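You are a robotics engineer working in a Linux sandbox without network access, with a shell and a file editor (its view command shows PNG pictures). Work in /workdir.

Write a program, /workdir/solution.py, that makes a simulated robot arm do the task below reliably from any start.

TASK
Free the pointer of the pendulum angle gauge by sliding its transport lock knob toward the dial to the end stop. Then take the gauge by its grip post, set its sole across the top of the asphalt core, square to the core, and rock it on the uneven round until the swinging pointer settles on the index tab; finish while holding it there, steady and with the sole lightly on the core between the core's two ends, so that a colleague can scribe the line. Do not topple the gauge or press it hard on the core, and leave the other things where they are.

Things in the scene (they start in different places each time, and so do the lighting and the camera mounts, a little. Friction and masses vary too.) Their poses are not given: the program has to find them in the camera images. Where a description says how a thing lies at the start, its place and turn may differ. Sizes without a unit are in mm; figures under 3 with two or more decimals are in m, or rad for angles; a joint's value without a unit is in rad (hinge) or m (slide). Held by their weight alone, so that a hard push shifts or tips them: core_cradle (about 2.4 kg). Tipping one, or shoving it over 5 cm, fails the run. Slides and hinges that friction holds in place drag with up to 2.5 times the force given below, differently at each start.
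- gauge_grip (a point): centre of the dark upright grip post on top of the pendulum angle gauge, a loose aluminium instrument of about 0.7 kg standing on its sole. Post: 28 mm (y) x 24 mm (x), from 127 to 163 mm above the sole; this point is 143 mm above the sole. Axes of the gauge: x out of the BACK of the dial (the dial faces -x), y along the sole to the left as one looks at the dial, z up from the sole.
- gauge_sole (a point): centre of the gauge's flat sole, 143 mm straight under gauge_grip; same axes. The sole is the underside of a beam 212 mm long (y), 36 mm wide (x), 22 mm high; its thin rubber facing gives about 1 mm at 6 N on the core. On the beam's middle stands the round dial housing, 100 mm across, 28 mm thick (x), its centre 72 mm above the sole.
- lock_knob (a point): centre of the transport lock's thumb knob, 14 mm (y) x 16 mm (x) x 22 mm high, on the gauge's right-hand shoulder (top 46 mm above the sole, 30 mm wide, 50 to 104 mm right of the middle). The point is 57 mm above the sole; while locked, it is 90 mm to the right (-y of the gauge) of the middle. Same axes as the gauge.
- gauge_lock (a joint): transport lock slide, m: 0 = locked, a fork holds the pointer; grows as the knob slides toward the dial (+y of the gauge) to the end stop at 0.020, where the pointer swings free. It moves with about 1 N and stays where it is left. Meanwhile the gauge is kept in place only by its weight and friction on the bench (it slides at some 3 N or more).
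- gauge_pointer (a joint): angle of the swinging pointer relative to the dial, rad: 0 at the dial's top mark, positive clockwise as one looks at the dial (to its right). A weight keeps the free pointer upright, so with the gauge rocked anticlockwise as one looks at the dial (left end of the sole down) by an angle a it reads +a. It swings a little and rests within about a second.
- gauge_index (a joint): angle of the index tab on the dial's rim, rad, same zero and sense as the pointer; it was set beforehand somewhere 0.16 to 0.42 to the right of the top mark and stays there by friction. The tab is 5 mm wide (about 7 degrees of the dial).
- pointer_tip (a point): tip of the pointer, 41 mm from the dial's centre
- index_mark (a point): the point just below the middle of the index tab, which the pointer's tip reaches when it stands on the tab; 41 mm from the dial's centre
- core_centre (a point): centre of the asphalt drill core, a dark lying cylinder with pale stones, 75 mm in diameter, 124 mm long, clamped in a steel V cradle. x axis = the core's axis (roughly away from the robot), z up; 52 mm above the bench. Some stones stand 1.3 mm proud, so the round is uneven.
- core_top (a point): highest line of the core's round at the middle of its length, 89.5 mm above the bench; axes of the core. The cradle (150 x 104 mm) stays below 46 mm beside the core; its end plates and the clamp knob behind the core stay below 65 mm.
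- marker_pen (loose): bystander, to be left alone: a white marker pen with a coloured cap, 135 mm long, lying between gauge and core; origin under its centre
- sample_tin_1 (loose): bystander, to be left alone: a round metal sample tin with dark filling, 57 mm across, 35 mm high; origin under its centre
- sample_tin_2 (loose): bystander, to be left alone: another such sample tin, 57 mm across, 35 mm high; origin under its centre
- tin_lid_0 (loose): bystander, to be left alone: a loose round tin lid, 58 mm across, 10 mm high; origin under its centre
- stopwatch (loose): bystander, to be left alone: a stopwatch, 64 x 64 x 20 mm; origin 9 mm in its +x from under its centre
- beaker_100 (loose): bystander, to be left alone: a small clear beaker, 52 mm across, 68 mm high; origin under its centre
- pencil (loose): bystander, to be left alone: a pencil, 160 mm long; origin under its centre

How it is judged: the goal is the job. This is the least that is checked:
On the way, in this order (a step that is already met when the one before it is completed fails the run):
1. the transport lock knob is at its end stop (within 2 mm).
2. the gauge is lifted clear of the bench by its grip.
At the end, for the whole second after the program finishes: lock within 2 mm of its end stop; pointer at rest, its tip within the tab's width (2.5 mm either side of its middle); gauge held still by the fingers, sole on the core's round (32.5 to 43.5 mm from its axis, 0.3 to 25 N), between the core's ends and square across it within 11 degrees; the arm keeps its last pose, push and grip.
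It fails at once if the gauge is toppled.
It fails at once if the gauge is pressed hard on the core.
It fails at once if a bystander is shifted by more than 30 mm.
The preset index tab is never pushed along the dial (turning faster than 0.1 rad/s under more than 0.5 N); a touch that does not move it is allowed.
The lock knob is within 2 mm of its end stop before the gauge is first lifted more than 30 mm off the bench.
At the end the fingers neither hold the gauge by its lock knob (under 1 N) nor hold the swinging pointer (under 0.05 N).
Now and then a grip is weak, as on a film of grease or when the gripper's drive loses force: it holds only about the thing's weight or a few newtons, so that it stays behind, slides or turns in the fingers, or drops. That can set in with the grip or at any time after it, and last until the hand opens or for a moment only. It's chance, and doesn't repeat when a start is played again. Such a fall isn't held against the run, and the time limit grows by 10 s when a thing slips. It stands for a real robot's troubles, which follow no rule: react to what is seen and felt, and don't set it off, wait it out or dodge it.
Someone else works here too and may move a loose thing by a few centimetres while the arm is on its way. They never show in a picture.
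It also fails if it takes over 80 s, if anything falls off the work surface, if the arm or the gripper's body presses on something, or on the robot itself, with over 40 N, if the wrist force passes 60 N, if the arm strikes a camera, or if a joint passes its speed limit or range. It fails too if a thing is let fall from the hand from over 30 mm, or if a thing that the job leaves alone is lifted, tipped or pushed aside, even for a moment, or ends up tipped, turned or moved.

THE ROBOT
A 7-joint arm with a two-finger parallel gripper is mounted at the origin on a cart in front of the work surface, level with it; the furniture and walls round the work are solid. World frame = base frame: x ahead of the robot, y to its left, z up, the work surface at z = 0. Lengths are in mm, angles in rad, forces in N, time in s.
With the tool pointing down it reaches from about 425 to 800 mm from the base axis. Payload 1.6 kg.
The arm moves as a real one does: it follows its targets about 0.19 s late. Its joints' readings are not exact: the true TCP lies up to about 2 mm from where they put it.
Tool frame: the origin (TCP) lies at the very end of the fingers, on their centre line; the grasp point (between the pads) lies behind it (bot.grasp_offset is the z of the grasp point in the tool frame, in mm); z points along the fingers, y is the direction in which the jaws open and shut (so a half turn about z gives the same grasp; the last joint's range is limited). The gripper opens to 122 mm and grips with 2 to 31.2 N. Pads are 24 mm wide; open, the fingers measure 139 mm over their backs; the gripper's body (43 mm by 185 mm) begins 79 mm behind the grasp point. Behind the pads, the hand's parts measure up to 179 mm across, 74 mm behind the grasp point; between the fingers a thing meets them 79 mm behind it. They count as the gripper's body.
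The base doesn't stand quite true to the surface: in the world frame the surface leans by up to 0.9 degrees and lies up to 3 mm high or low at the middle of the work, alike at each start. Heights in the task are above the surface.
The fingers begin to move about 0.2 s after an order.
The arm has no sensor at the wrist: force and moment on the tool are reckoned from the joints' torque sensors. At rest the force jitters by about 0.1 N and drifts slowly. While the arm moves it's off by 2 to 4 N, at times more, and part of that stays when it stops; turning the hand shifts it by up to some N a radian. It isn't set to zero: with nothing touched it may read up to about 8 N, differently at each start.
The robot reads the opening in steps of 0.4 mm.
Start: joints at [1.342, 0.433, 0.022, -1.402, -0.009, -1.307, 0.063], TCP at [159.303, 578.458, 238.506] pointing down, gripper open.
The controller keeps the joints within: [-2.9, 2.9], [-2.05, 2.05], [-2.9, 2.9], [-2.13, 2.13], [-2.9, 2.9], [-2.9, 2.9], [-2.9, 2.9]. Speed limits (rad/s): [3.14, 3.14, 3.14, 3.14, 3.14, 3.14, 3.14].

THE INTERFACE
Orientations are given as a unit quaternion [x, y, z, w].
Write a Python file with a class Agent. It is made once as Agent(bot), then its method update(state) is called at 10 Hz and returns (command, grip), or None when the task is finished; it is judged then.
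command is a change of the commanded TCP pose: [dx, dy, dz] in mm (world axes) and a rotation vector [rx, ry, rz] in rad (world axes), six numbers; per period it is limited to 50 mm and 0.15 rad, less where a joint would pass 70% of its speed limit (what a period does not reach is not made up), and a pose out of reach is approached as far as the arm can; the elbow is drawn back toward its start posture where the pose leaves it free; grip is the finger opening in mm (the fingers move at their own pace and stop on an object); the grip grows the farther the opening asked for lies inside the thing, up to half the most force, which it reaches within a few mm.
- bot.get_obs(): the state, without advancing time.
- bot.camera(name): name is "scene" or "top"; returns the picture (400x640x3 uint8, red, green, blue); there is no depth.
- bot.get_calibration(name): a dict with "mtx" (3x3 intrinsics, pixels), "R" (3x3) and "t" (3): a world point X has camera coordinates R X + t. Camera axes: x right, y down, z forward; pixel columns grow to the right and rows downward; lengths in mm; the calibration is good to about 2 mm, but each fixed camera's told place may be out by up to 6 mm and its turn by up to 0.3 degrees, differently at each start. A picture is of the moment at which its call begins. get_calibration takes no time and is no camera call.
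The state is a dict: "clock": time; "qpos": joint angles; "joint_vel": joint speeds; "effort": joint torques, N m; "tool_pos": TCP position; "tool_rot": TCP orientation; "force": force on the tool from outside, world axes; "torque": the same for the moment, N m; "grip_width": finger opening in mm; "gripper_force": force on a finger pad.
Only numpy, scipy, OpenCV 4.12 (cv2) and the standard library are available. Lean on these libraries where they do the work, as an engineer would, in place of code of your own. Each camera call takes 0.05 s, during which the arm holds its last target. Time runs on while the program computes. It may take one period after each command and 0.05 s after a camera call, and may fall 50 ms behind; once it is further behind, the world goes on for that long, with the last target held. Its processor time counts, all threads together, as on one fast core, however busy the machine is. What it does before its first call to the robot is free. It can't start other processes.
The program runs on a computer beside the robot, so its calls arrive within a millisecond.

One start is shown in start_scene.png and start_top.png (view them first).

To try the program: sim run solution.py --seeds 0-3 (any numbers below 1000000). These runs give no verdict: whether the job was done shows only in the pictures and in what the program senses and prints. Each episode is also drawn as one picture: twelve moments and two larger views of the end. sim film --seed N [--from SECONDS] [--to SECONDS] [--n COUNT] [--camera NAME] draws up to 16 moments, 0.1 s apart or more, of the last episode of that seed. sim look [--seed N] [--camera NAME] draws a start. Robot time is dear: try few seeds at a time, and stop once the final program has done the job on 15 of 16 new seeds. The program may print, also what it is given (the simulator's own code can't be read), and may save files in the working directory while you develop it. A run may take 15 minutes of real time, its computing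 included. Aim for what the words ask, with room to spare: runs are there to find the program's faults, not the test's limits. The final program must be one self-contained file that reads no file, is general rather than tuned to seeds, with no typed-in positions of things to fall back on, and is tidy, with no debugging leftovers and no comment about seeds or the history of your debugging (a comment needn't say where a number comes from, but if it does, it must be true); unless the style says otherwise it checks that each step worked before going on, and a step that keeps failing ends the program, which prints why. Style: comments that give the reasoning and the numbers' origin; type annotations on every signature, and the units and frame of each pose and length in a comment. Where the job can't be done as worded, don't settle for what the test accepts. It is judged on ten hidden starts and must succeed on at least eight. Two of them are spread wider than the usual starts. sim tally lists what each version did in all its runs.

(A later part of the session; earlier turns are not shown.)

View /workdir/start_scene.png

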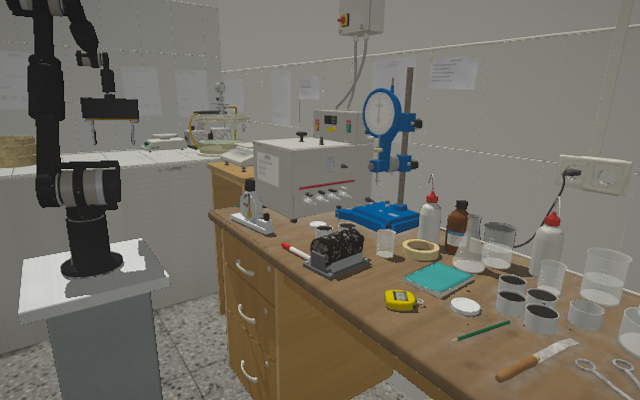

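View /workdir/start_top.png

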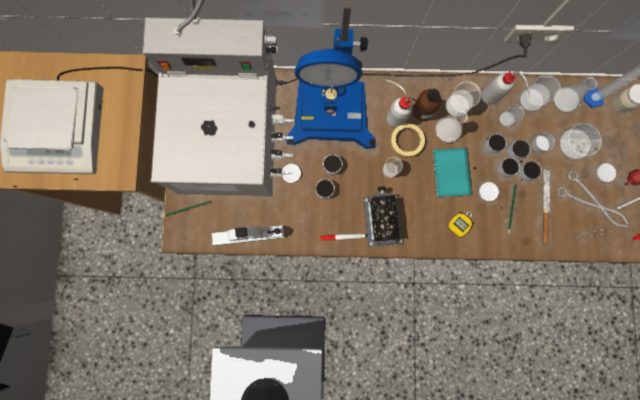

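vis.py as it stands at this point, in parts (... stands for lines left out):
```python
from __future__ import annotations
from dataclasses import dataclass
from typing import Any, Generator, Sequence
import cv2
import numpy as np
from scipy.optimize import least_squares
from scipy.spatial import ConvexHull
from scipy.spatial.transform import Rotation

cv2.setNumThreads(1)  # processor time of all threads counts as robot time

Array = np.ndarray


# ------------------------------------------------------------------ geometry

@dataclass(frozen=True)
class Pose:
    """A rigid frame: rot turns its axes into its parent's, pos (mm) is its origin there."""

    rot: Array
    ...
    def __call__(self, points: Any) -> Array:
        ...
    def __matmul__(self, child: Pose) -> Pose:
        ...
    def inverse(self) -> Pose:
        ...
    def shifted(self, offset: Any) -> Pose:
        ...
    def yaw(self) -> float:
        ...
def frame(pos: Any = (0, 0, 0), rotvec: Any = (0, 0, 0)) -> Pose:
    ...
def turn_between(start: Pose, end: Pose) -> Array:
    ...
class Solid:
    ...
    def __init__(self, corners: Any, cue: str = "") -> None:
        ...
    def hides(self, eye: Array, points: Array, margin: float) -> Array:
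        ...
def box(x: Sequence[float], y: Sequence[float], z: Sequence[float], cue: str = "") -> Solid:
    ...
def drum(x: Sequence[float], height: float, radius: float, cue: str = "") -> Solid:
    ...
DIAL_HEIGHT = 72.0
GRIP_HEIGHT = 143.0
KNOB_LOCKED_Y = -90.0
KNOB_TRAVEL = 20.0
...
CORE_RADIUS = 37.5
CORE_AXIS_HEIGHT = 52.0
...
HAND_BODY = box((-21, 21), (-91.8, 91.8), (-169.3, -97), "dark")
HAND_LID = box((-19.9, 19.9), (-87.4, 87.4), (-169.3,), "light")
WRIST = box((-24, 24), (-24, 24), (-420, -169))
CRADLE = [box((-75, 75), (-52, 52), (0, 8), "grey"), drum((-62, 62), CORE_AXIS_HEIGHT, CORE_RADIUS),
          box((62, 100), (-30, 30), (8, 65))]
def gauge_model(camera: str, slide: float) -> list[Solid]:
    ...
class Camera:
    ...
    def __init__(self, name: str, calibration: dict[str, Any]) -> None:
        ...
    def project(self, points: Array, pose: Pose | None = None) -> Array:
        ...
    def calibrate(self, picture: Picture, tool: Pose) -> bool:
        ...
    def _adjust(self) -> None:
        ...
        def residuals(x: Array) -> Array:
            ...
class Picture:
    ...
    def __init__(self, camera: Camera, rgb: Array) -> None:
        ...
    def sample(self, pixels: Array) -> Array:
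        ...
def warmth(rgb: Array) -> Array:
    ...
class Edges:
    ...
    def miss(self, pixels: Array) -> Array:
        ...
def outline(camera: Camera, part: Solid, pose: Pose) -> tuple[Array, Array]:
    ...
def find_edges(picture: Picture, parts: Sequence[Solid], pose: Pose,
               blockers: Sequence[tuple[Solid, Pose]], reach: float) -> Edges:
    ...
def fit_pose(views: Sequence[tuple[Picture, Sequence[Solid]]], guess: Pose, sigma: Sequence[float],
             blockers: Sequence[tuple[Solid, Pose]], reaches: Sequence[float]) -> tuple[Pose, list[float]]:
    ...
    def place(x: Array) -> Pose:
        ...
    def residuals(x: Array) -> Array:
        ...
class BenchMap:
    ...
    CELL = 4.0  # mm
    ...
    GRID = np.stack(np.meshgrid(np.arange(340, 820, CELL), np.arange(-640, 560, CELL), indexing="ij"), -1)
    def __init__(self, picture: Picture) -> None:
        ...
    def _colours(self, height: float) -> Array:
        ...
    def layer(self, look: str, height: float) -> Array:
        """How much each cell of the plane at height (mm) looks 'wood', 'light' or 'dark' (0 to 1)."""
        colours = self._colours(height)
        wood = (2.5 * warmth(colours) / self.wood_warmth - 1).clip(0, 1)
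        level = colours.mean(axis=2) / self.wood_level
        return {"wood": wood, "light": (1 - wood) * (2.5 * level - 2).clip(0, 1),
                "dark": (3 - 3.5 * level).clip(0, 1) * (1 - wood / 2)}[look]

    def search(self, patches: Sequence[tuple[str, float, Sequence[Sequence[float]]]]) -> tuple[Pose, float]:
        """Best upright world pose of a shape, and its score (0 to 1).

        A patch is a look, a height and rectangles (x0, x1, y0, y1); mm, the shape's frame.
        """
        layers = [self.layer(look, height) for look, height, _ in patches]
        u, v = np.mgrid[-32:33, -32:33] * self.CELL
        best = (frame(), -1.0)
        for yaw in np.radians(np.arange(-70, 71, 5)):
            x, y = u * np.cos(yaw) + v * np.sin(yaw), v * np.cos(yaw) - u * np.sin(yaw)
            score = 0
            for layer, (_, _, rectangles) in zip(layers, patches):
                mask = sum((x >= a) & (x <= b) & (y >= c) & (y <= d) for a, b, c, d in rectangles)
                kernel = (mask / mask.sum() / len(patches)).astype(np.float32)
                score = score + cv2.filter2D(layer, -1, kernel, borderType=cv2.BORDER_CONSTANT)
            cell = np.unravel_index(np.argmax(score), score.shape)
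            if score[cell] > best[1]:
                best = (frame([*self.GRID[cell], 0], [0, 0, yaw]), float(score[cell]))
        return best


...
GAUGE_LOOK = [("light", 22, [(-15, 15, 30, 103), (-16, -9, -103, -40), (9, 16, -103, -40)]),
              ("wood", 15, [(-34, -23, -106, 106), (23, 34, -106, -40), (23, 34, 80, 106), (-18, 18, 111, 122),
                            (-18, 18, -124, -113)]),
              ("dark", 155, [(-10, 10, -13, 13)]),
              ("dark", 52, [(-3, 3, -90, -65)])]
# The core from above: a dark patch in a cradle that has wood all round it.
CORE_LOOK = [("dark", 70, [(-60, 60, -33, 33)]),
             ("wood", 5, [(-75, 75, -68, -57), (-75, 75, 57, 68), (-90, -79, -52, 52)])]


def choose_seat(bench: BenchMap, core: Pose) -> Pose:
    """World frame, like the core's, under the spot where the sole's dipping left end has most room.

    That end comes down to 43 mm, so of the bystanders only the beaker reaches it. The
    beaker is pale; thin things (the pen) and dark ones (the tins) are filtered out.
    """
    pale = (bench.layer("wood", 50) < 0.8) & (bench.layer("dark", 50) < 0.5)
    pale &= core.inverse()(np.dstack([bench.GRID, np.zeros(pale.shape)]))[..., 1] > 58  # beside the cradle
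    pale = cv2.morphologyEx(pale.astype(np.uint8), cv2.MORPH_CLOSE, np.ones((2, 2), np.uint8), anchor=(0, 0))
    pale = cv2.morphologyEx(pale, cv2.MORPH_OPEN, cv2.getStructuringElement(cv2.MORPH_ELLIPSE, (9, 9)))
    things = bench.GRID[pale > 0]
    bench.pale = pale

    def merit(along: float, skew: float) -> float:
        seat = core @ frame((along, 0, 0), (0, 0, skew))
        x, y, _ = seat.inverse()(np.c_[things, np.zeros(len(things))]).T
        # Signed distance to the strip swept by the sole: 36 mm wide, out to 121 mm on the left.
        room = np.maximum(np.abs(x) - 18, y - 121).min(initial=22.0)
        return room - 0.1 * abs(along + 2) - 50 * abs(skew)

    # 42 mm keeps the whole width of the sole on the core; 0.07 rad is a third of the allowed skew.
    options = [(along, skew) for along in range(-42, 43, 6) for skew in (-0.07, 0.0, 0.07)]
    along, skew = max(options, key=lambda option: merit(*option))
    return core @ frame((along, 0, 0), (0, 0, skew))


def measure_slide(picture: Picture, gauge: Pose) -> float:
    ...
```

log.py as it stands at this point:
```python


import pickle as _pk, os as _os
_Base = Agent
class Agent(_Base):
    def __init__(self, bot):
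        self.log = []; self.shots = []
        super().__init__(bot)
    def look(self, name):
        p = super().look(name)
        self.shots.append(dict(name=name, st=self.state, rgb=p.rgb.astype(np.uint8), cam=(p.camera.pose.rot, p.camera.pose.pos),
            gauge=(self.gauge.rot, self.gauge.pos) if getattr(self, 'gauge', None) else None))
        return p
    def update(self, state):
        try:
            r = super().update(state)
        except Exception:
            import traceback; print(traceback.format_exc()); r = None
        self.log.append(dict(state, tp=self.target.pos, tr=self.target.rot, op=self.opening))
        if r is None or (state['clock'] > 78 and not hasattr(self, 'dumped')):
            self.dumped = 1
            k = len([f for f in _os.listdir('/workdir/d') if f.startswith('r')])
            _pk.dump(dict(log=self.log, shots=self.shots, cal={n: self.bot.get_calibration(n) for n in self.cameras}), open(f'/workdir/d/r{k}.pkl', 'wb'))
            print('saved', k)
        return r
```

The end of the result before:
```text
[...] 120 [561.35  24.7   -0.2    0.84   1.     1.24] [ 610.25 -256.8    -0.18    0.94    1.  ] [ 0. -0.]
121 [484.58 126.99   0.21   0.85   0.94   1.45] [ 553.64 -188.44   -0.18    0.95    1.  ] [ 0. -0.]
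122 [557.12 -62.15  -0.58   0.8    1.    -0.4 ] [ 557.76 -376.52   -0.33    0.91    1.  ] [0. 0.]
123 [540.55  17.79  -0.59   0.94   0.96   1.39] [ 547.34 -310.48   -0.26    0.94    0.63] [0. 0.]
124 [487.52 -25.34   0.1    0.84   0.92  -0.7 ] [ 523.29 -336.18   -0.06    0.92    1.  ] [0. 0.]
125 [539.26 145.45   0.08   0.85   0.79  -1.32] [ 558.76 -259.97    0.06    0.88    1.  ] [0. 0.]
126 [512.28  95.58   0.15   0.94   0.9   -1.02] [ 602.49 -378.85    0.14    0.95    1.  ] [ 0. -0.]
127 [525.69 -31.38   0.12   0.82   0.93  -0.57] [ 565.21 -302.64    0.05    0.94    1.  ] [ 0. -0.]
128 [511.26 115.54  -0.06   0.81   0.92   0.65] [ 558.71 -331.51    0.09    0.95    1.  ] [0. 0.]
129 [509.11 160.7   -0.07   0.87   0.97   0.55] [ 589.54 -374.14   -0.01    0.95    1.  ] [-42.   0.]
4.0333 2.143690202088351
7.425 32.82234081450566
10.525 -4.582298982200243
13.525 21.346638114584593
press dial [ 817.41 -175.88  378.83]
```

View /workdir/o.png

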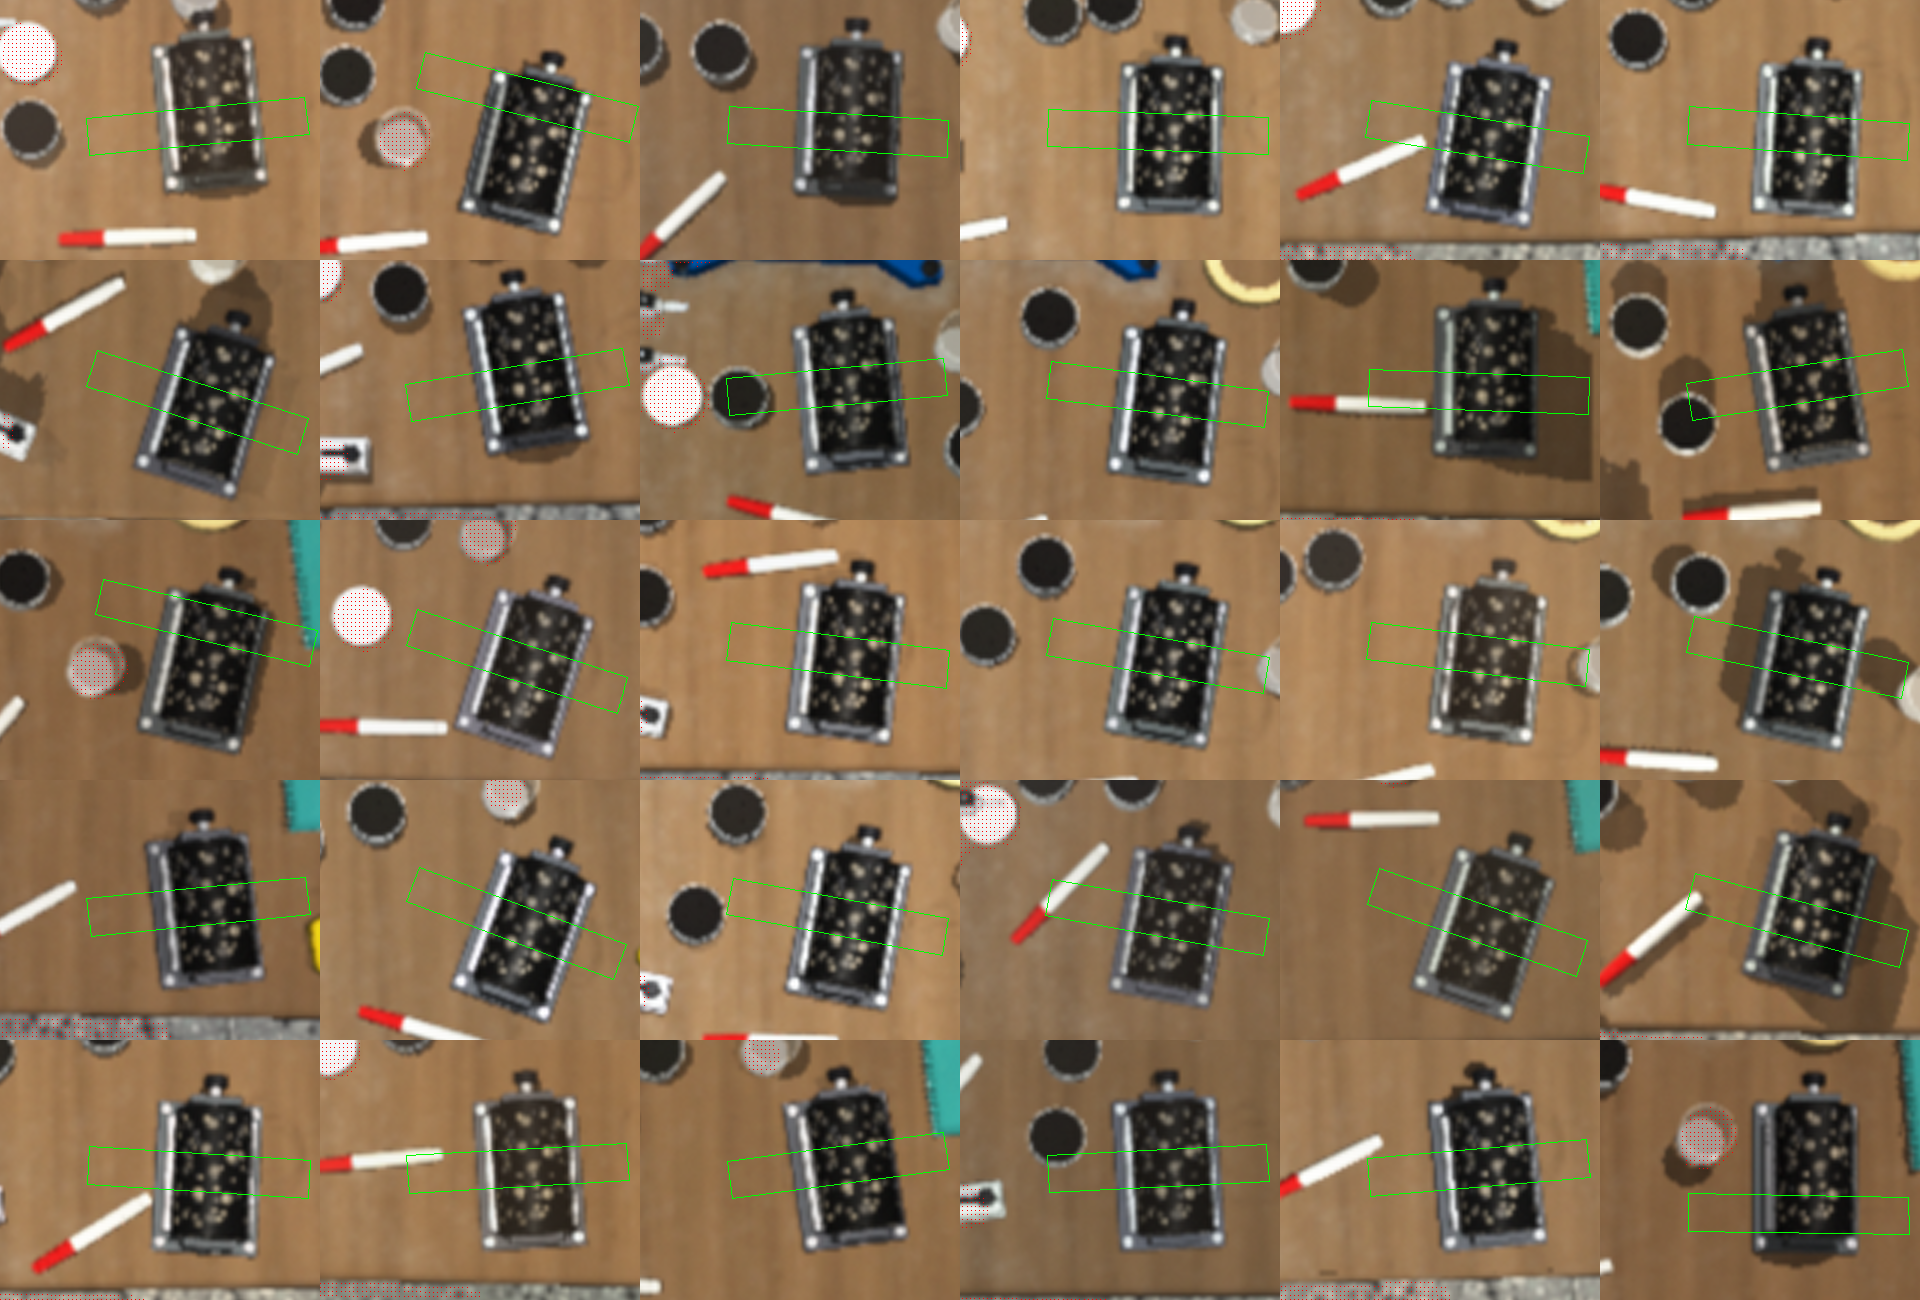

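```bash
cd /workdir; python3 - <<'E'
s=open('vis.py').read()
a=s.index("    def search(self"); b=s.index("def choose_seat")
s=s[:a]+'''    def search(self, patches: Sequence[Patch]) -> tuple[Pose, float]:
        """Best upright world pose of a shape, and its score (0 to 1).

        The score is the geometric mean over the patches, so that every one of them has to fit.
        """
        layers = [self.layer(look, height) for look, height, _ in patches]
        u, v = np.mgrid[-32:33, -32:33] * self.CELL
        best = (frame(), -1.0)
        for yaw in np.radians(np.arange(-65, 66, 5)):
            x, y = u * np.cos(yaw) + v * np.sin(yaw), v * np.cos(yaw) - u * np.sin(yaw)
            score = np.ones(self.GRID.shape[:2], np.float32)
            for layer, (_, _, rectangles) in zip(layers, patches):
                mask = sum((x >= a) & (x <= b) & (y >= c) & (y <= d) for a, b, c, d in rectangles)
                kernel = (mask / mask.sum()).astype(np.float32)
                score *= cv2.filter2D(layer, -1, kernel, borderType=cv2.BORDER_CONSTANT).clip(0)
            cell = np.unravel_index(np.argmax(score), score.shape)
            if score[cell] > best[1]:
                best = (frame([*self.GRID[cell], 0], [0, 0, yaw]), float(score[cell]))
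        return best[0], best[1] ** (1 / len(patches))


# The gauge from above: a light bar on wood, with the dark post at its middle.
GAUGE_LOOK = [("light", 22, [(-15, 15, 55, 104)]),
              ("light", 46, [(-15, -7, -104, -25), (7, 15, -104, -25)]),
              ("wood", 15, [(-34, -22, -106, 106), (22, 34, -106, -40), (22, 34, 80, 106),
                            (-18, 18, 110, 122), (-18, 18, -124, -112)]),
              ("dark", 155, [(-11, 11, -14, 14)])]
# The core from above: a dark patch on a cradle that has wood all round it.
CORE_LOOK = [("dark", 70, [(-60, 60, -35, 35)]),
             ("other", 8, [(-75, 75, -52, -40), (-75, 75, 40, 52), (-75, -63, -52, 52)]),
             ("wood", 5, [(-75, 75, -66, -55), (-75, 75, 55, 66), (-89, -78, -52, 52)])]


'''+s[b:]
s=s.replace('''return {"wood": wood, "light"''','''return {"wood": wood, "other": 1 - wood, "light"''')
s=s.replace("looks 'wood', 'light' or 'dark' (0 to 1)","looks 'wood', 'other', 'light' or 'dark'")
s=s.replace("Array = np.ndarray\n","""Array = np.ndarray
# A look, a height and the rectangles (x0, x1, y0, y1) that have it; mm, in a shape's frame.
Patch = tuple[str, float, Sequence[Sequence[float]]]
""")
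s=s.replace("(2.5 * level - 2).clip","(2.5 * level - 1.5).clip")
open('vis.py','w').write(s)
E
sed -i 's/\[2,1,0,0\]/[3,1,0,0]/' t3.py; python3 t3.py | head -30
```

```text
100 [494.51 173.36  -0.07   0.92   0.83   0.57] [ 589.79 -216.58    0.1     0.89    1.  ] [ 0. -0.]
101 [502.11  87.21  -0.46   0.95   0.98   2.88] [ 561.41 -294.07   -0.25    0.93    0.97] [42.  0.]
102 [498.1  121.18  -0.13   0.91   0.88  -0.42] [ 610.47 -324.02   -0.06    0.93    1.  ] [ 0. -0.]
103 [531.65  70.1    0.01   0.99   0.94   0.97] [ 550.81 -244.03   -0.03    0.93    1.  ] [ 0. -0.]
104 [471.79 125.86   0.07   0.96   0.89   3.4 ] [ 538.45 -242.79   -0.16    0.93    1.  ] [0. 0.]
105 [539.82 105.77   0.08   0.99   0.87   1.09] [ 544.98 -325.3    -0.07    0.94    1.  ] [0. 0.]
106 [531.33 -55.45  -0.41   0.93   0.89  -0.08] [ 522.72 -327.08   -0.31    0.93    1.  ] [0. 0.]
107 [476.79  -7.71  -0.     0.98   0.93  -1.68] [ 559.2  -271.15    0.17    0.93    1.  ] [ 0. -0.]
108 [528.65 106.42   0.     1.     0.91  -0.23] [ 657.17 -224.04    0.1     0.96    1.  ] [0. 0.]
109 [523.29  63.59  -0.38   0.93   0.88  -1.34] [ 616.36 -312.15   -0.13    0.94    1.  ] [ 0. -0.]
110 [451.56  25.08  -0.02   0.93   0.9    0.69] [ 547.54 -374.85   -0.03    0.91    1.  ] [0. 0.]
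111 [492.4  -51.33  -0.33   0.96   0.94   1.  ] [ 624.46 -313.01    0.16    0.95    1.  ] [ 0. -0.]
112 [517.89  32.32  -0.35   0.98   0.9    0.08] [ 589.69 -402.37   -0.24    0.94    1.  ] [36.  0.]
113 [515.91  70.12  -0.26   0.95   0.89   2.9 ] [ 556.82 -329.14   -0.31    0.91    1.  ] [ 0. -0.]
114 [507.32 -67.41  -0.22   0.97   0.99  -0.42] [ 542.53 -350.88   -0.12    0.93    1.  ] [0. 0.]
115 [494.94  11.7    0.02   0.93   0.99  -0.66] [ 591.82 -319.67   -0.17    0.94    1.  ] [0. 0.]
116 [513.64  72.97  -0.11   0.99   0.99   0.77] [ 598.11 -292.92   -0.12    0.89    1.  ] [ 0. -0.]
117 [517.15 -15.27  -0.37   0.98   0.9    2.17] [ 611.5  -327.98   -0.21    0.92    1.  ] [0. 0.]
118 [536.16  91.97  -0.22   0.96   0.97   2.05] [ 528.44 -386.47    0.1     0.94    1.  ] [0. 0.]
119 [507.16  67.59  -0.13   0.87   0.97   0.58] [ 577.77 -320.     -0.36    0.93    1.  ] [ 0. -0.]
120 [561.35  24.7   -0.2    0.95   1.     1.24] [ 610.27 -256.81   -0.18    0.94    1.  ] [0. 0.]
121 [484.58 126.99   0.21   0.95   0.94   1.45] [ 553.64 -188.44   -0.18    0.93    1.  ] [ 0. -0.]
122 [557.12 -62.14  -0.58   0.94   1.    -0.41] [ 557.76 -376.52   -0.33    0.92    1.  ] [ 0. -0.]
123 [540.55  17.79  -0.59   0.98   0.96   1.39] [ 563.2  -314.69   -0.26    0.94    1.  ] [ 0. -0.]
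124 [487.52 -25.34   0.1    0.96   0.92  -0.7 ] [ 523.28 -336.18   -0.06    0.92    1.  ] [0. 0.]
125 [539.26 145.45   0.08   0.97   0.79  -1.32] [ 558.76 -259.97    0.06    0.89    1.  ] [0. 0.]
126 [512.28  95.58   0.15   0.98   0.9   -1.02] [ 602.5  -378.84    0.14    0.94    1.  ] [ 0. -0.]
127 [525.7  -31.47   0.12   0.95   0.94  -0.48] [ 565.21 -302.64    0.05    0.93    1.  ] [0. 0.]
128 [511.27 115.56  -0.06   0.96   0.92   0.64] [ 558.71 -331.51    0.09    0.95    1.  ] [0. 0.]
129 [509.11 160.71  -0.07   0.98   0.97   0.55] [ 589.54 -374.14   -0.01    0.93    1.  ] [-42.   0.]
```

```bash
cd /workdir; cat >> vis.py <<'E'


def silhouette(camera: Camera, solids: Sequence[tuple[Solid, Pose]], grow: int) -> Array:
    """Image mask of solids at their world poses, grown by that many px."""
    mask = np.zeros((400, 640), np.uint8)
    for solid, pose in solids:
        cv2.fillConvexPoly(mask, cv2.convexHull(np.rint(camera.project(pose(solid.corners))).astype(np.int32)), 1)
    return cv2.dilate(mask, np.ones((2 * grow + 1,) * 2, np.uint8))


def has_moved(before: Picture, now: Picture, thing: Sequence[tuple[Solid, Pose]],
              blockers: Sequence[tuple[Solid, Pose]]) -> bool:
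    """Whether what is still visible of a thing matches its earlier picture better somewhere else."""
    reach = 18  # px, about 50 mm
    mask = silhouette(now.camera, thing, 1) & (1 - silhouette(now.camera, blockers, 2))
    mask[:reach] = mask[-reach:] = mask[:, :reach] = mask[:, -reach:] = 0
    if mask.sum() < 150:
        return False
    x, y, w, h = cv2.boundingRect(mask)
    # Band-passed logarithms, so that the arm's shadow counts for little.
    old, new = (np.log(p.rgb[y - reach:y + h + reach, x - reach:x + w + reach].mean(axis=2) + 20) for p in (before, now))
    old, new = (a - cv2.GaussianBlur(a, (0, 0), 2.5) for a in (old, new))
    match = cv2.matchTemplate(new, old[reach:-reach, reach:-reach], cv2.TM_CCOEFF_NORMED,
                              mask=mask[y:y + h, x:x + w].astype(np.float32))
    match = np.nan_to_num(match, posinf=0, neginf=0)
    here = match[reach - 1:reach + 2, reach - 1:reach + 2].max()
    print('   match', now.camera.name, mask.sum(), round(float(here), 2), round(float(match.max()), 2))  # DBG
    return bool(match.max() > max(here + 0.1, 0.45))


def read_dial(picture: Picture, gauge: Pose) -> tuple[float, float] | None:
    """Angles (rad, clockwise from the vertical) of the pointer and of the index tab.

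    The gauge (world pose) must face the camera. Measured in close pictures: the brass hub
    is 11 mm across, the brass weight 23 mm across and 26.5 mm below it, and the black tab's
    centre lies 46 mm from the hub.
    """
    face = frame(gauge((-14, 0, DIAL_HEIGHT)), (0, 0, gauge.yaw))
    right, up = np.meshgrid(np.arange(-50, 50, 0.5), np.arange(-60, 65, 0.5))
    colours = picture.sample(picture.camera.project(face(np.dstack([0 * up, -right, up]))))

    def centroid(weight: Array) -> Array:
        return np.array([(weight * right).sum(), (weight * up).sum()]) / (weight.sum() + 1e-9)

    def distance(centre: Any) -> Array:
        return np.hypot(right - centre[0], up - centre[1])

    inner = distance((0, -10)) < 32
    brass = colours[..., 0] - colours[..., 2]
    brass = brass - np.median(brass[inner])
    brass = (brass - 0.3 * np.percentile(brass[inner], 97)).clip(0)
    bob = np.array([0.0, -26.5])
    for radius in (22, 15, 15):
        bob = centroid(brass * (distance(bob) < radius))
    hub = centroid(brass * (distance(bob + (0, 26.5)) < 11) * (distance(bob) > 16))
    if not 23 < np.linalg.norm(hub - bob) < 30:
        return None
    level = colours.mean(axis=2)
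    dark = (0.6 - level / np.median(level[inner])).clip(0)
    dark *= (np.abs(distance(hub) - 45) < 6.5) & (up > hub[1]) & (np.abs(right - hub[0] - 6) < 16)
    blurred = cv2.GaussianBlur(dark, (0, 0), 5)
    peak = np.unravel_index(blurred.argmax(), blurred.shape)
    dark *= distance((right[peak], up[peak])) < 7
    if dark.sum() * 0.25 < 4:  # mm^2, weighted; the tab gives over 10
        return None
    # The weight is larger than the hub, so it tells more of where the upright pointer's line is.
    across = centroid(dark)[0] - (hub[0] + 2 * bob[0]) / 3
    print('   dial', hub, bob - hub, centroid(dark) - hub, round(dark.sum() * .25, 1))  # DBG
    return float(np.arctan2(*(hub - bob))), float(np.arcsin(across / 46))
E
cat > ag.py <<'E'


# ------------------------------------------------------------------- the job

Steps = Generator[Array, None, Any]  # yields one command per period

PERIOD = 0.1  # s
DOWN = frame(rotvec=(np.pi, 0, 0))  # tool pointing down, jaws along the parent's y
POST_WIDTH = 28.0  # mm
# TCP in the gauge frame: the pads cover 31 mm of the post and end 5 mm above its foot.
# The jaws shut along the sole, so their faces, and not friction, carry the rocking moment.
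GRASP = frame((0, 0, 132)) @ DOWN
CLEAR_HEIGHT = 188.0  # mm, TCP above the sole: the fingertips pass 25 mm over the post
CARRY_HEIGHT = 104.0  # mm, sole above the bench: 13 mm over the core's stones
READING_ROLL = 0.15  # rad: shows whether the pointer swings, and keeps the sole above the beaker


class Failure(Exception):
    """The job cannot go on."""


class Setback(Exception):
    """A step went wrong, but the hand is empty and the step can be tried again."""


class Slipping(Exception):
    """The gauge is not held as it should be."""


def upright(pose: Pose, anchor: Any = (0, 0, 0)) -> Pose:
    """The pose without its tilt, keeping the point anchor (mm, its own frame) in place."""
    return frame(pose(anchor), (0, 0, pose.yaw)) @ frame(-np.asarray(anchor, float))


class Agent:
    """Runs the job as one generator that yields a command per period."""

    def __init__(self, bot: Any) -> None:
        self.bot = bot
        self.cameras = {name: Camera(name, bot.get_calibration(name)) for name in ("top", "scene")}
        self.state = bot.get_obs()
        self.target = self.tool  # commanded TCP pose, world
        self.opening = 0.0  # mm, commanded
        self.gauge = frame()  # world pose in which the gauge last stood on the bench
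        self.slide = 0.0  # mm, lock knob as last seen
        self.unlocked = False
        self.survey: list[Picture] = []  # last clear pictures of the standing gauge
        self.sag = 0.0  # mm that the gauge hangs lower in the fingers than when grasped
        self.weight = 0.0  # N, the gauge's, as felt on lifting
        self.steps = self.job()

    def update(self, state: dict[str, Any]) -> tuple[Array, float] | None:
        self.state = state
        try:
            return next(self.steps), self.opening
        except StopIteration:
            self.say("done: holding the gauge on the core with the pointer on the tab")
        except Failure as failure:
            self.say(f"giving up: {failure}")
        return None

    def say(self, text: str) -> None:
        print(f"{self.state['clock']:5.1f} s  {text}")

    # Sensing.

    @property
    def tool(self) -> Pose:
        """Measured TCP pose, world."""
        return Pose(Rotation.from_quat(self.state["tool_rot"]).as_matrix(), np.array(self.state["tool_pos"], float))

    @property
    def grasp(self) -> Pose:
        """TCP in the frame of the held gauge."""
        return GRASP.shifted((0, 0, self.sag))

    @property
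    def held(self) -> Pose:
        """World pose of the held gauge."""
        return self.tool @ self.grasp.inverse()

    def hand(self) -> list[tuple[Solid, Pose]]:
        """The hand's parts with their world pose, as things that block the view."""
        inner = self.state["grip_width"] / 2
        fingers = [box((-12, 12), (side * inner, side * (inner + 8.5)), (-97, 0)) for side in (-1, 1)]
        return [(part, self.tool) for part in [HAND_BODY, WRIST] + fingers]

    def look(self, name: str) -> Picture:
        """A picture, with self.state brought to the same moment."""
        self.state = self.bot.get_obs()
        return Picture(self.cameras[name], self.bot.camera(name))

    def mean_force(self, seconds: float) -> Steps:
        """Hold still and return the mean force (N, world)."""
        forces = []
        for _ in range(round(seconds / PERIOD)):
            yield from self.command(self.target)
            forces.append(self.state["force"])
        return np.mean(forces, axis=0)

    # Motion.

    def command(self, pose: Pose) -> Steps:
        """Command the TCP pose (world) for one period."""
        step = np.r_[pose.pos - self.target.pos, turn_between(self.target, pose)]
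        self.target = pose
        yield step

    def wait(self, seconds: float) -> Steps:
        for _ in range(round(seconds / PERIOD)):
            yield from self.command(self.target)

    def path(self, goal: Pose, speed: float, spin: float = 0.9) -> list[Pose]:
        """TCP poses (world), one per period, easing to goal; speed (mm/s) and spin (rad/s) are peaks."""
        start = self.target
        shift, turn = goal.pos - start.pos, turn_between(start, goal)
        seconds = 1.5 * max(np.linalg.norm(shift) / speed, np.linalg.norm(turn) / spin)
        count = max(4, int(np.ceil(seconds / PERIOD)))
        eased = [t * t * (3 - 2 * t) for t in np.arange(1, count + 1) / count]
        return [Pose(frame(rotvec=s * turn).rot @ start.rot, start.pos + s * shift) for s in eased]

    def move(self, goal: Pose, speed: float = 250.0) -> Steps:
        """Move the TCP to goal (world) through free space."""
        for pose in self.path(goal, speed):
            yield from self.command(pose)

    def feel_along(self, goal: Pose, speed: float) -> Steps:
        """Move the empty hand to goal (world) close to things; back off if it meets one."""
        start, rest = self.target, np.array(self.state["force"])
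        for pose in self.path(goal, speed):
            yield from self.command(pose)
            # Well above the 4 N error in motion plus the 6 N or so at which the gauge slides.
            if np.linalg.norm(self.state["force"] - rest) > 14:
                yield from self.move(start, 150)
                raise Setback("the hand met something")

    def lower_until_touch(self, depth: float, speed: float) -> Steps:
        """Lower the held gauge by up to depth (mm) at speed (mm/s); return whether it touched."""
        forces = [self.state["force"][2]] * 3
        for _ in range(int(depth / speed / PERIOD)):
            yield from self.command(self.target.shifted((0, 0, -speed * PERIOD)))
            if self.state["force"][2] - np.median(forces) > 3.0:
                # The arm follows late: stop where it is, not where it was told to be.
                yield from self.command(self.target.shifted((0, 0, 0.15 * speed)))
                return True
            forces.append(self.state["force"][2])
        return False

    # The steps.

    def job(self) -> Steps:
        self.gauge = self.search_gauge(self.look("top"))
        reason = ""
        for _ in range(5):
            try:
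                yield from self.locate_gauge()
                if not self.unlocked:
                    yield from self.unlock()
                yield from self.grip()
                try:
                    yield from self.lift()
                    seat, roll = yield from self.carry_and_read()
                    yield from self.rock(seat, roll)
                    return
                except Slipping as slip:
                    self.say(str(slip))
                    yield from self.put_back()
                    raise Setback("lost the grip") from slip
            except Setback as setback:
                reason = str(setback)
                self.say(f"{reason}; starting again")
                self.opening = max(self.opening, self.state["grip_width"])
                rise = max(self.gauge.pos[2] + CLEAR_HEIGHT - self.target.pos[2], 0)
                yield from self.move(self.target.shifted((0, 0, rise)))
        raise Failure(f"{reason}, and five attempts are used up")

    def search_gauge(self, picture: Picture) -> Pose:
        """World pose of the standing gauge from the top picture alone."""
        rough, score = BenchMap(picture).search(GAUGE_LOOK)
        self.say(f"score {score:.2f}")  # DBG
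        if score < 0.6:
            raise Failure("no standing gauge is to be seen")
        return fit_pose([(picture, gauge_model("top", self.slide))], rough,
                        (8, 8, 0.1, 0.001, 0.001, 0.1), self.hand(), (2, 0))[0]

    def locate_gauge(self) -> Steps:
        """Hold the hand in front of the gauge, calibrate both cameras on it and measure the gauge."""
        for _ in range(3):
            yield from self.move(upright(self.gauge) @ frame((-95, 0, CLEAR_HEIGHT + 10)) @ DOWN, 350)
            yield from self.wait(0.6 if self.survey else 1.0)
            if not self.survey:
                # The arm starts some mm off its own target; having moved, it rests on it.
                self.target = self.tool
            self.survey = [self.look(name) for name in self.cameras]
            calibrated = all([picture.camera.calibrate(picture, self.tool) for picture in self.survey])
            expected = self.gauge
            self.gauge, shares = fit_pose([(p, gauge_model(p.camera.name, self.slide)) for p in self.survey],
                                          self.search_gauge(self.survey[0]), (8, 8, 5, 0.005, 0.005, 0.1),
                                          self.hand(), (2.5, 1, 0))
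            self.slide = measure_slide(self.survey[0], self.gauge)
            self.say(f"gauge {self.gauge.pos} {Rotation.from_matrix(self.gauge.rot).as_euler('xyz') * 1000} {np.array(shares)} slide {self.slide:.1f} cal {calibrated}")  # DBG
            # A gauge that has come toward the robot may lie partly under the hand.
            if calibrated and min(shares) > 0.6 and (expected.inverse() @ self.gauge).pos[0] > -30:
                return
        raise Failure("the cameras give no clear view of the hand and the gauge")

    def confirm_gauge(self) -> None:
        """Make sure that nobody has moved the gauge since it was measured."""
        parts = [(part, self.gauge) for part in gauge_model("scene", self.slide)]
        if any(has_moved(before, self.look(before.camera.name), parts, self.hand()) for before in self.survey):
            raise Setback("the gauge has been moved")

    def unlock(self) -> Steps:
        """Push the knob to its stop with the back of the shut fingers."""
        start = upright(self.gauge, (0, KNOB_LOCKED_Y, 57))

        def at(y: float, z: float) -> Pose:
            """World pose for a TCP at y, z (mm, gauge frame). The lean keeps the body off the post."""
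            return start @ frame((0, y, z), (0.35, 0, 0)) @ DOWN

        # The knob's face is 7 mm from its centre and the leaning finger's back 8 mm from the TCP.
        touch = KNOB_LOCKED_Y - 7 - 8
        self.opening = 0.0
        yield from self.move(at(touch - 12, CLEAR_HEIGHT))
        self.confirm_gauge()
        yield from self.feel_along(at(touch - 12, 57), 160)
        yield from self.wait(0.3)
        self.confirm_gauge()
        # The stop is too soft to feel in motion. So push 4 mm past it: the knob drags less than
        # the gauge does, hence a gauge that has slid a little proves that the knob is home.
        yield from self.feel_along(at(touch + KNOB_TRAVEL + 4, 57), 35)
        yield from self.wait(0.4)
        yield from self.move(at(touch, 60), 100)
        yield from self.move(at(touch - 5, CLEAR_HEIGHT))
        self.slide = KNOB_TRAVEL
        self.opening = 64.0
        before = self.gauge
        yield from self.locate_gauge()
        nudge = (before.inverse() @ self.gauge).pos[1]
        self.say(f"knob seen {self.slide:.1f} mm along; the gauge gave way by {nudge:.1f} mm")
        if self.slide < KNOB_TRAVEL - 4 or nudge < 1:  # the picture gives the knob to about 3 mm
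            raise Setback("the knob is not at its stop")
        self.unlocked = True

    def grip(self) -> Steps:
        """Shut the fingers on the post."""
        grasp = upright(self.gauge, (0, 0, GRIP_HEIGHT)) @ GRASP
        self.opening = 64.0
        yield from self.move(grasp.shifted((0, 0, CLEAR_HEIGHT - GRASP.pos[2])))
        self.confirm_gauge()
        yield from self.feel_along(grasp, 100)
        yield from self.wait(0.4)
        self.confirm_gauge()
        self.opening = POST_WIDTH - 14  # far enough inside the post for the full force
        yield from self.wait(0.6)
        self.sag = 0.0
        if abs(self.state["grip_width"] - POST_WIDTH) > 2.5:
            self.opening = 64.0
            yield from self.wait(0.6)
            raise Setback("the fingers did not shut on the post")

    def watch_gauge(self) -> None:
        """Follow the held gauge in the scene picture, updating self.sag."""
        if self.state["grip_width"] < POST_WIDTH - 4:
            raise Slipping("the gauge has left the fingers")
        picture = self.look("scene")
        pose, (share,) = fit_pose([(picture, gauge_model("scene", KNOB_TRAVEL))], self.held,
                                  (0.5, 0.5, 6, 0.002, 0.002, 0.002), self.hand(), (3, 0))
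        seen = self.sag - (self.held.inverse() @ pose).pos[2]
        self.trace.append((self.state['clock'], seen, share))  # DBG
        if share > 0.5:
            self.sag = (self.sag + seen) / 2

    trace = []  # DBG

    def carry(self, goal: Pose, speed: float) -> Steps:
        """Move the held gauge to goal (world), watching it all the way."""
        for pose in self.path(goal @ self.grasp, speed, 1.3):
            yield from self.command(pose)
            self.watch_gauge()
            if self.sag > 8:
                raise Slipping("the gauge slides in the fingers")

    def lift(self) -> Steps:
        """Raise the gauge a little, check that the fingers bear it, then take it to carrying height."""
        rest = yield from self.mean_force(0.2)
        yield from self.move(self.target.shifted((0, 0, 12)), 40)
        yield from self.wait(0.2)
        self.weight = (rest - (yield from self.mean_force(0.2)))[2]
        self.watch_gauge()
        self.say(f"weight {self.weight:.1f} sag {self.sag:.1f} gf {self.state['gripper_force']:.1f}")  # DBG
        if self.sag > 3:
            raise Slipping("the gauge stays behind")
        yield from self.carry(upright(self.gauge).shifted((0, 0, CARRY_HEIGHT)), 250)

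    def locate_core(self, pictures: Sequence[Picture]) -> Pose:
        """World pose of the core from a top and a scene picture."""
        rough, score = BenchMap(pictures[0]).search(CORE_LOOK)
        rough = rough.shifted((0, 0, self.gauge.pos[2]))
        pose, (share,) = fit_pose([(pictures[0], CRADLE)], rough, (8, 8, 0.1, 0.001, 0.001, 0.1), [], (3, 1, 0))
        self.say(f"core {pose.pos} {pose.yaw:.3f} {score:.2f} {share:.2f}")  # DBG
        if score < 0.6 or share < 0.5:
            raise Failure("the core is not to be seen")
        return upright(pose)

    def carry_and_read(self) -> Steps:
        core = self.locate_core(self.survey)
        way = self.gauge.pos - core.pos
        spot = core.pos + way * 170 / np.linalg.norm(way) + (0, 0, CARRY_HEIGHT + 4)
        sight = spot - self.cameras["scene"].pose.pos
        facing = frame(spot, (0, 0, np.arctan2(sight[1], sight[0]))) @ frame(rotvec=(-READING_ROLL, 0, 0))
        yield from self.carry(facing, 400)
        yield from self.wait(0.6)
        readings = []
        for i in range(5):
            yield from self.command(self.target.shifted(facing.rot[:, 1] * 0.6))
            picture = self.look("scene")
            reading = read_dial(picture, self.held)
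            if reading:
                roll = -Rotation.from_matrix(self.held.rot).as_euler("xyz")[0]
                readings.append((reading[0], roll + reading[1]))
        self.say(f"readings {np.array(readings).T * 1000}")  # DBG
        if len(readings) < 3:
            raise Slipping("the dial cannot be read")
        pointer, roll = np.median(readings, axis=0)
        picture.camera.calibrate(picture, self.tool)
        self.watch_gauge()
        core = self.locate_core([self.look("top")])
        seat = choose_seat(BenchMap(self.survey[0]), core)
        self.say(f"seat {(core.inverse() @ seat).pos[0]:.0f} roll {roll:.3f}")  # DBG
        return seat, roll

    def rock(self, seat: Pose, roll: float) -> Steps:
        def sole(angle: float, lift: float) -> Pose:
            return (seat @ frame((0, 0, CORE_AXIS_HEIGHT), (-angle, 0, 0))
                    @ frame((0, CORE_RADIUS * (roll - angle), CORE_RADIUS + lift)))

        yield from self.carry(sole(0, 14), 400)
        yield from self.wait(0.3)
        free = yield from self.mean_force(0.2)
        self.watch_gauge()
        if not (yield from self.lower_until_touch(28, 8)):
            raise Slipping("no core under the sole")
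        lift = (sole(0, 0).inverse() @ self.target @ self.grasp.inverse()).pos[2]
        self.say(f"touch {lift:.1f} sag {self.sag:.1f}")  # DBG
        count = int(roll / 0.012)
        angles = [0.0] * 4 + [roll * t * t * (3 - 2 * t) for t in np.arange(1, count + 1) / count] + [roll] * 12
        for angle in angles:
            press = (self.state["force"] - free)[2] / np.cos(angle)
            lift += float(np.clip(0.04 * (press - 6), -0.3, 0.5))
            yield from self.command(sole(angle, lift) @ self.grasp)
        force = yield from self.mean_force(1.0)
        picture = self.look("scene")
        pose, (share,) = fit_pose([(picture, gauge_model("scene", KNOB_TRAVEL))], self.held,
                                  (0.5, 0.5, 6, 0.05, 0.002, 0.002), self.hand(), (3, 1, 0))
        rel = self.held.inverse() @ pose
        self.say(f"final force {force - free} lift {lift:.1f} rel {rel.pos} {turn_between(frame(), rel) * 1000} {share:.2f} roll err {turn_between(self.target, self.tool) * 1000}")  # DBG
        self.look("top")  # DBG

    def put_back(self) -> Steps:
        """Stand the gauge where it was taken from, if it is still in the hand, and let go."""
        if self.state["grip_width"] > POST_WIDTH - 4:
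            place = upright(self.gauge, (0, 0, GRIP_HEIGHT)) @ self.grasp
            if np.linalg.norm((place.pos - self.target.pos)[:2]) > 10:
                yield from self.move(place.shifted((0, 0, CARRY_HEIGHT)), 400)
            yield from self.move(place.shifted((0, 0, 4)), 200)
            yield from self.wait(0.3)
            yield from self.lower_until_touch(8, 10)
        self.opening = 64.0
        yield from self.wait(0.7)
E
sed -i 's/self.log = \[\]; self.shots = \[\]/self.log = []; self.shots = []; np.set_printoptions(suppress=True, precision=2, linewidth=200)/; s/dict(log=self.log,/dict(log=self.log, trace=self.trace,/' log.py
cat vis.py ag.py log.py > dev.py; sim run dev.py --seeds 0,3 || sim run dev.py --seeds 2-3
```

```text
seed 0: ran (31.92 s, 1.52 s of it while the program computed)
  peaks (forces smoothed over 0.04 s; joint_speed as a share of its limit): {'wrist_N': 8.76, 'joint_speed': 0.47}
  printed:
      0.0 s  score 0.96
      4.2 s  score 0.98
      4.2 s  gauge [527.75  35.88  -3.67] [  -2.3    11.11 -329.63] [1.   0.81] slide -1.7 cal True
       match top 660 1.0 1.0
       match scene 937 1.0 1.0
       match top 835 1.0 1.0
       match scene 522 0.96 0.96
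     12.0 s  score 0.97
     12.0 s  gauge [529.58  40.81  -4.89] [  -2.11   11.39 -330.77] [1.   0.81] slide 19.0 cal True
     12.0 s  knob seen 19.0 mm along; the gauge gave way by 5.3 mm
       match top 242 0.86 0.86
       match scene 988 0.86 0.86
       match top 156 0.82 0.82
       match scene 796 0.83 0.83
     16.2 s  weight 8.7 sag -2.0 gf 15.5
     17.1 s  core [ 537.13 -284.68   -4.89] -0.001 0.95 1.00
       dial [0.49 2.07] [ -0.1  -27.08] [ 6.56 44.49] 8.9
       dial [0.63 1.98] [ -0.23 -27.04] [ 6.89 44.62] 9.3
       dial [0.58 2.04] [ -0.18 -26.97] [ 7.01 44.49] 9.1
       dial [0.5  2.15] [ -0.19 -27.18] [ 7.16 44.56] 10.3
       dial [0.51 2.18] [ -0.13 -27.09] [ 7.03 44.63] 10.3
     21.0 s  readings [[  3.81   8.68   6.55   7.12   4.7 ]
     [296.39 306.26 308.44 310.27 306.64]]
     21.1 s  core [ 537.14 -284.64   -4.89] -0.001 0.95 1.00
     21.1 s  seat 0 roll 0.307
     25.4 s  touch 3.1 sag -0.9
     30.5 s  final force [0.27 2.   2.64] lift 3.7 rel [-0.21  0.85  0.71] [-19.4    0.58  -1.51] 0.68 roll err [ 0.08 -1.8   0.47]
     30.5 s  done: holding the gauge on the core with the pointer on the tab
    saved 1
seed 3: ran (52.48 s, 3.93 s of it while the program computed)
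  peaks (forces smoothed over 0.04 s; joint_speed as a share of its limit): {'wrist_N': 2.48, 'joint_speed': 0.41}; upsets: ['angle_gauge was moved 25 mm at 2.5 s']
  printed:
      0.0 s  score 0.88
      4.3 s  score 0.87
      4.3 s  gauge [513.42  -5.76  -1.56] [-11.33  17.7   27.85] [1.   0.89] slide 0.3 cal True
       match top 676 0.93 0.93
       match scene 1588 0.93 0.93
       match top 871 0.94 0.94
       match scene 1457 0.94 0.94
     11.8 s  score 0.90
     11.8 s  gauge [512.26  17.12  -0.88] [-12.14  11.86  27.24] [0.93 0.79] slide 3.1 cal True
     11.8 s  knob seen 3.1 mm along; the gauge gave way by 22.9 mm
     11.8 s  the knob is not at its stop; starting again
     13.7 s  score 0.90
     13.7 s  gauge [512.08  16.69  -1.41] [-11.49  11.97  28.67] [0.93 0.86] slide 3.6 cal True
       match top 741 0.99 0.99
       match scene 1540 0.94 0.94
       match top 928 0.98 0.98
       match scene 1402 0.95 0.95
     21.5 s  score 0.93
     21.5 s  gauge [511.96  36.71  -1.7 ] [-11.41  10.65  33.63] [0.95 0.82] slide 5.0 cal True
     21.5 s  knob seen 5.0 mm along; the gauge gave way by 20.0 mm
     21.5 s  the knob is not at its stop; starting again
     23.3 s  score 0.93
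     23.3 s  gauge [512.1   36.65  -2.17] [-10.29  10.54  35.58] [0.97 0.92] slide 5.2 cal True
       match top 728 0.99 0.99
       match scene 1514 0.95 0.95
       match top 889 0.98 0.98
       match scene 1376 0.95 0.95
     31.1 s  score 0.93
     31.1 s  gauge [512.17  55.03  -2.83] [-9.78  9.42 35.1 ] [0.92 0.81] slide 6.2 cal True
     31.1 s  knob seen 6.2 mm along; the gauge gave way by 18.4 mm
     31.1 s  the knob is not at its stop; starting again
     33.0 s  score 0.93
     33.0 s  gauge [512.47  54.86  -3.23] [-9.08  9.03 37.02] [0.92 0.92] slide 6.4 cal True
       match top 688 1.0 1.0
       match scene 1465 0.94 0.94
       match top 890 0.98 0.98
       match scene 1324 0.96 0.96
     40.8 s  score 0.94
     40.8 s  gauge [512.83  72.64  -3.89] [-6.99 13.52 41.78] [0.99 0.85] slide 7.6 cal True
     40.8 s  knob seen 7.6 mm along; the gauge gave way by 17.8 mm
     40.8 s  the knob is not at its stop; starting again
     42.6 s  score 0.94
     42.6 s  gauge [512.85  72.17  -4.  ] [-6.45 13.02 43.06] [0.98 0.95] slide 8.0 cal True
       match top 646 0.99 0.99
       match scene 1410 0.95 0.95
       match top 878 0.98 0.98
       match scene 1284 0.96 0.96
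     50.4 s  score 0.93
     50.4 s  gauge [512.34  86.44  -4.12] [-9.08 16.78 44.03] [0.92 0.86] slide 10.2 cal True
     50.4 s  knob seen 10.2 mm along; the gauge gave way by 14.3 mm
     50.4 s  the knob is not at its stop; starting again
     51.2 s  giving up: the knob is not at its stop, and five attempts are used up
    saved 2
seed 0 drawn, picture: /workdir/pics/film_12_0.png
seed 3 drawn, picture: /workdir/pics/film_12_3.png
2 run
```

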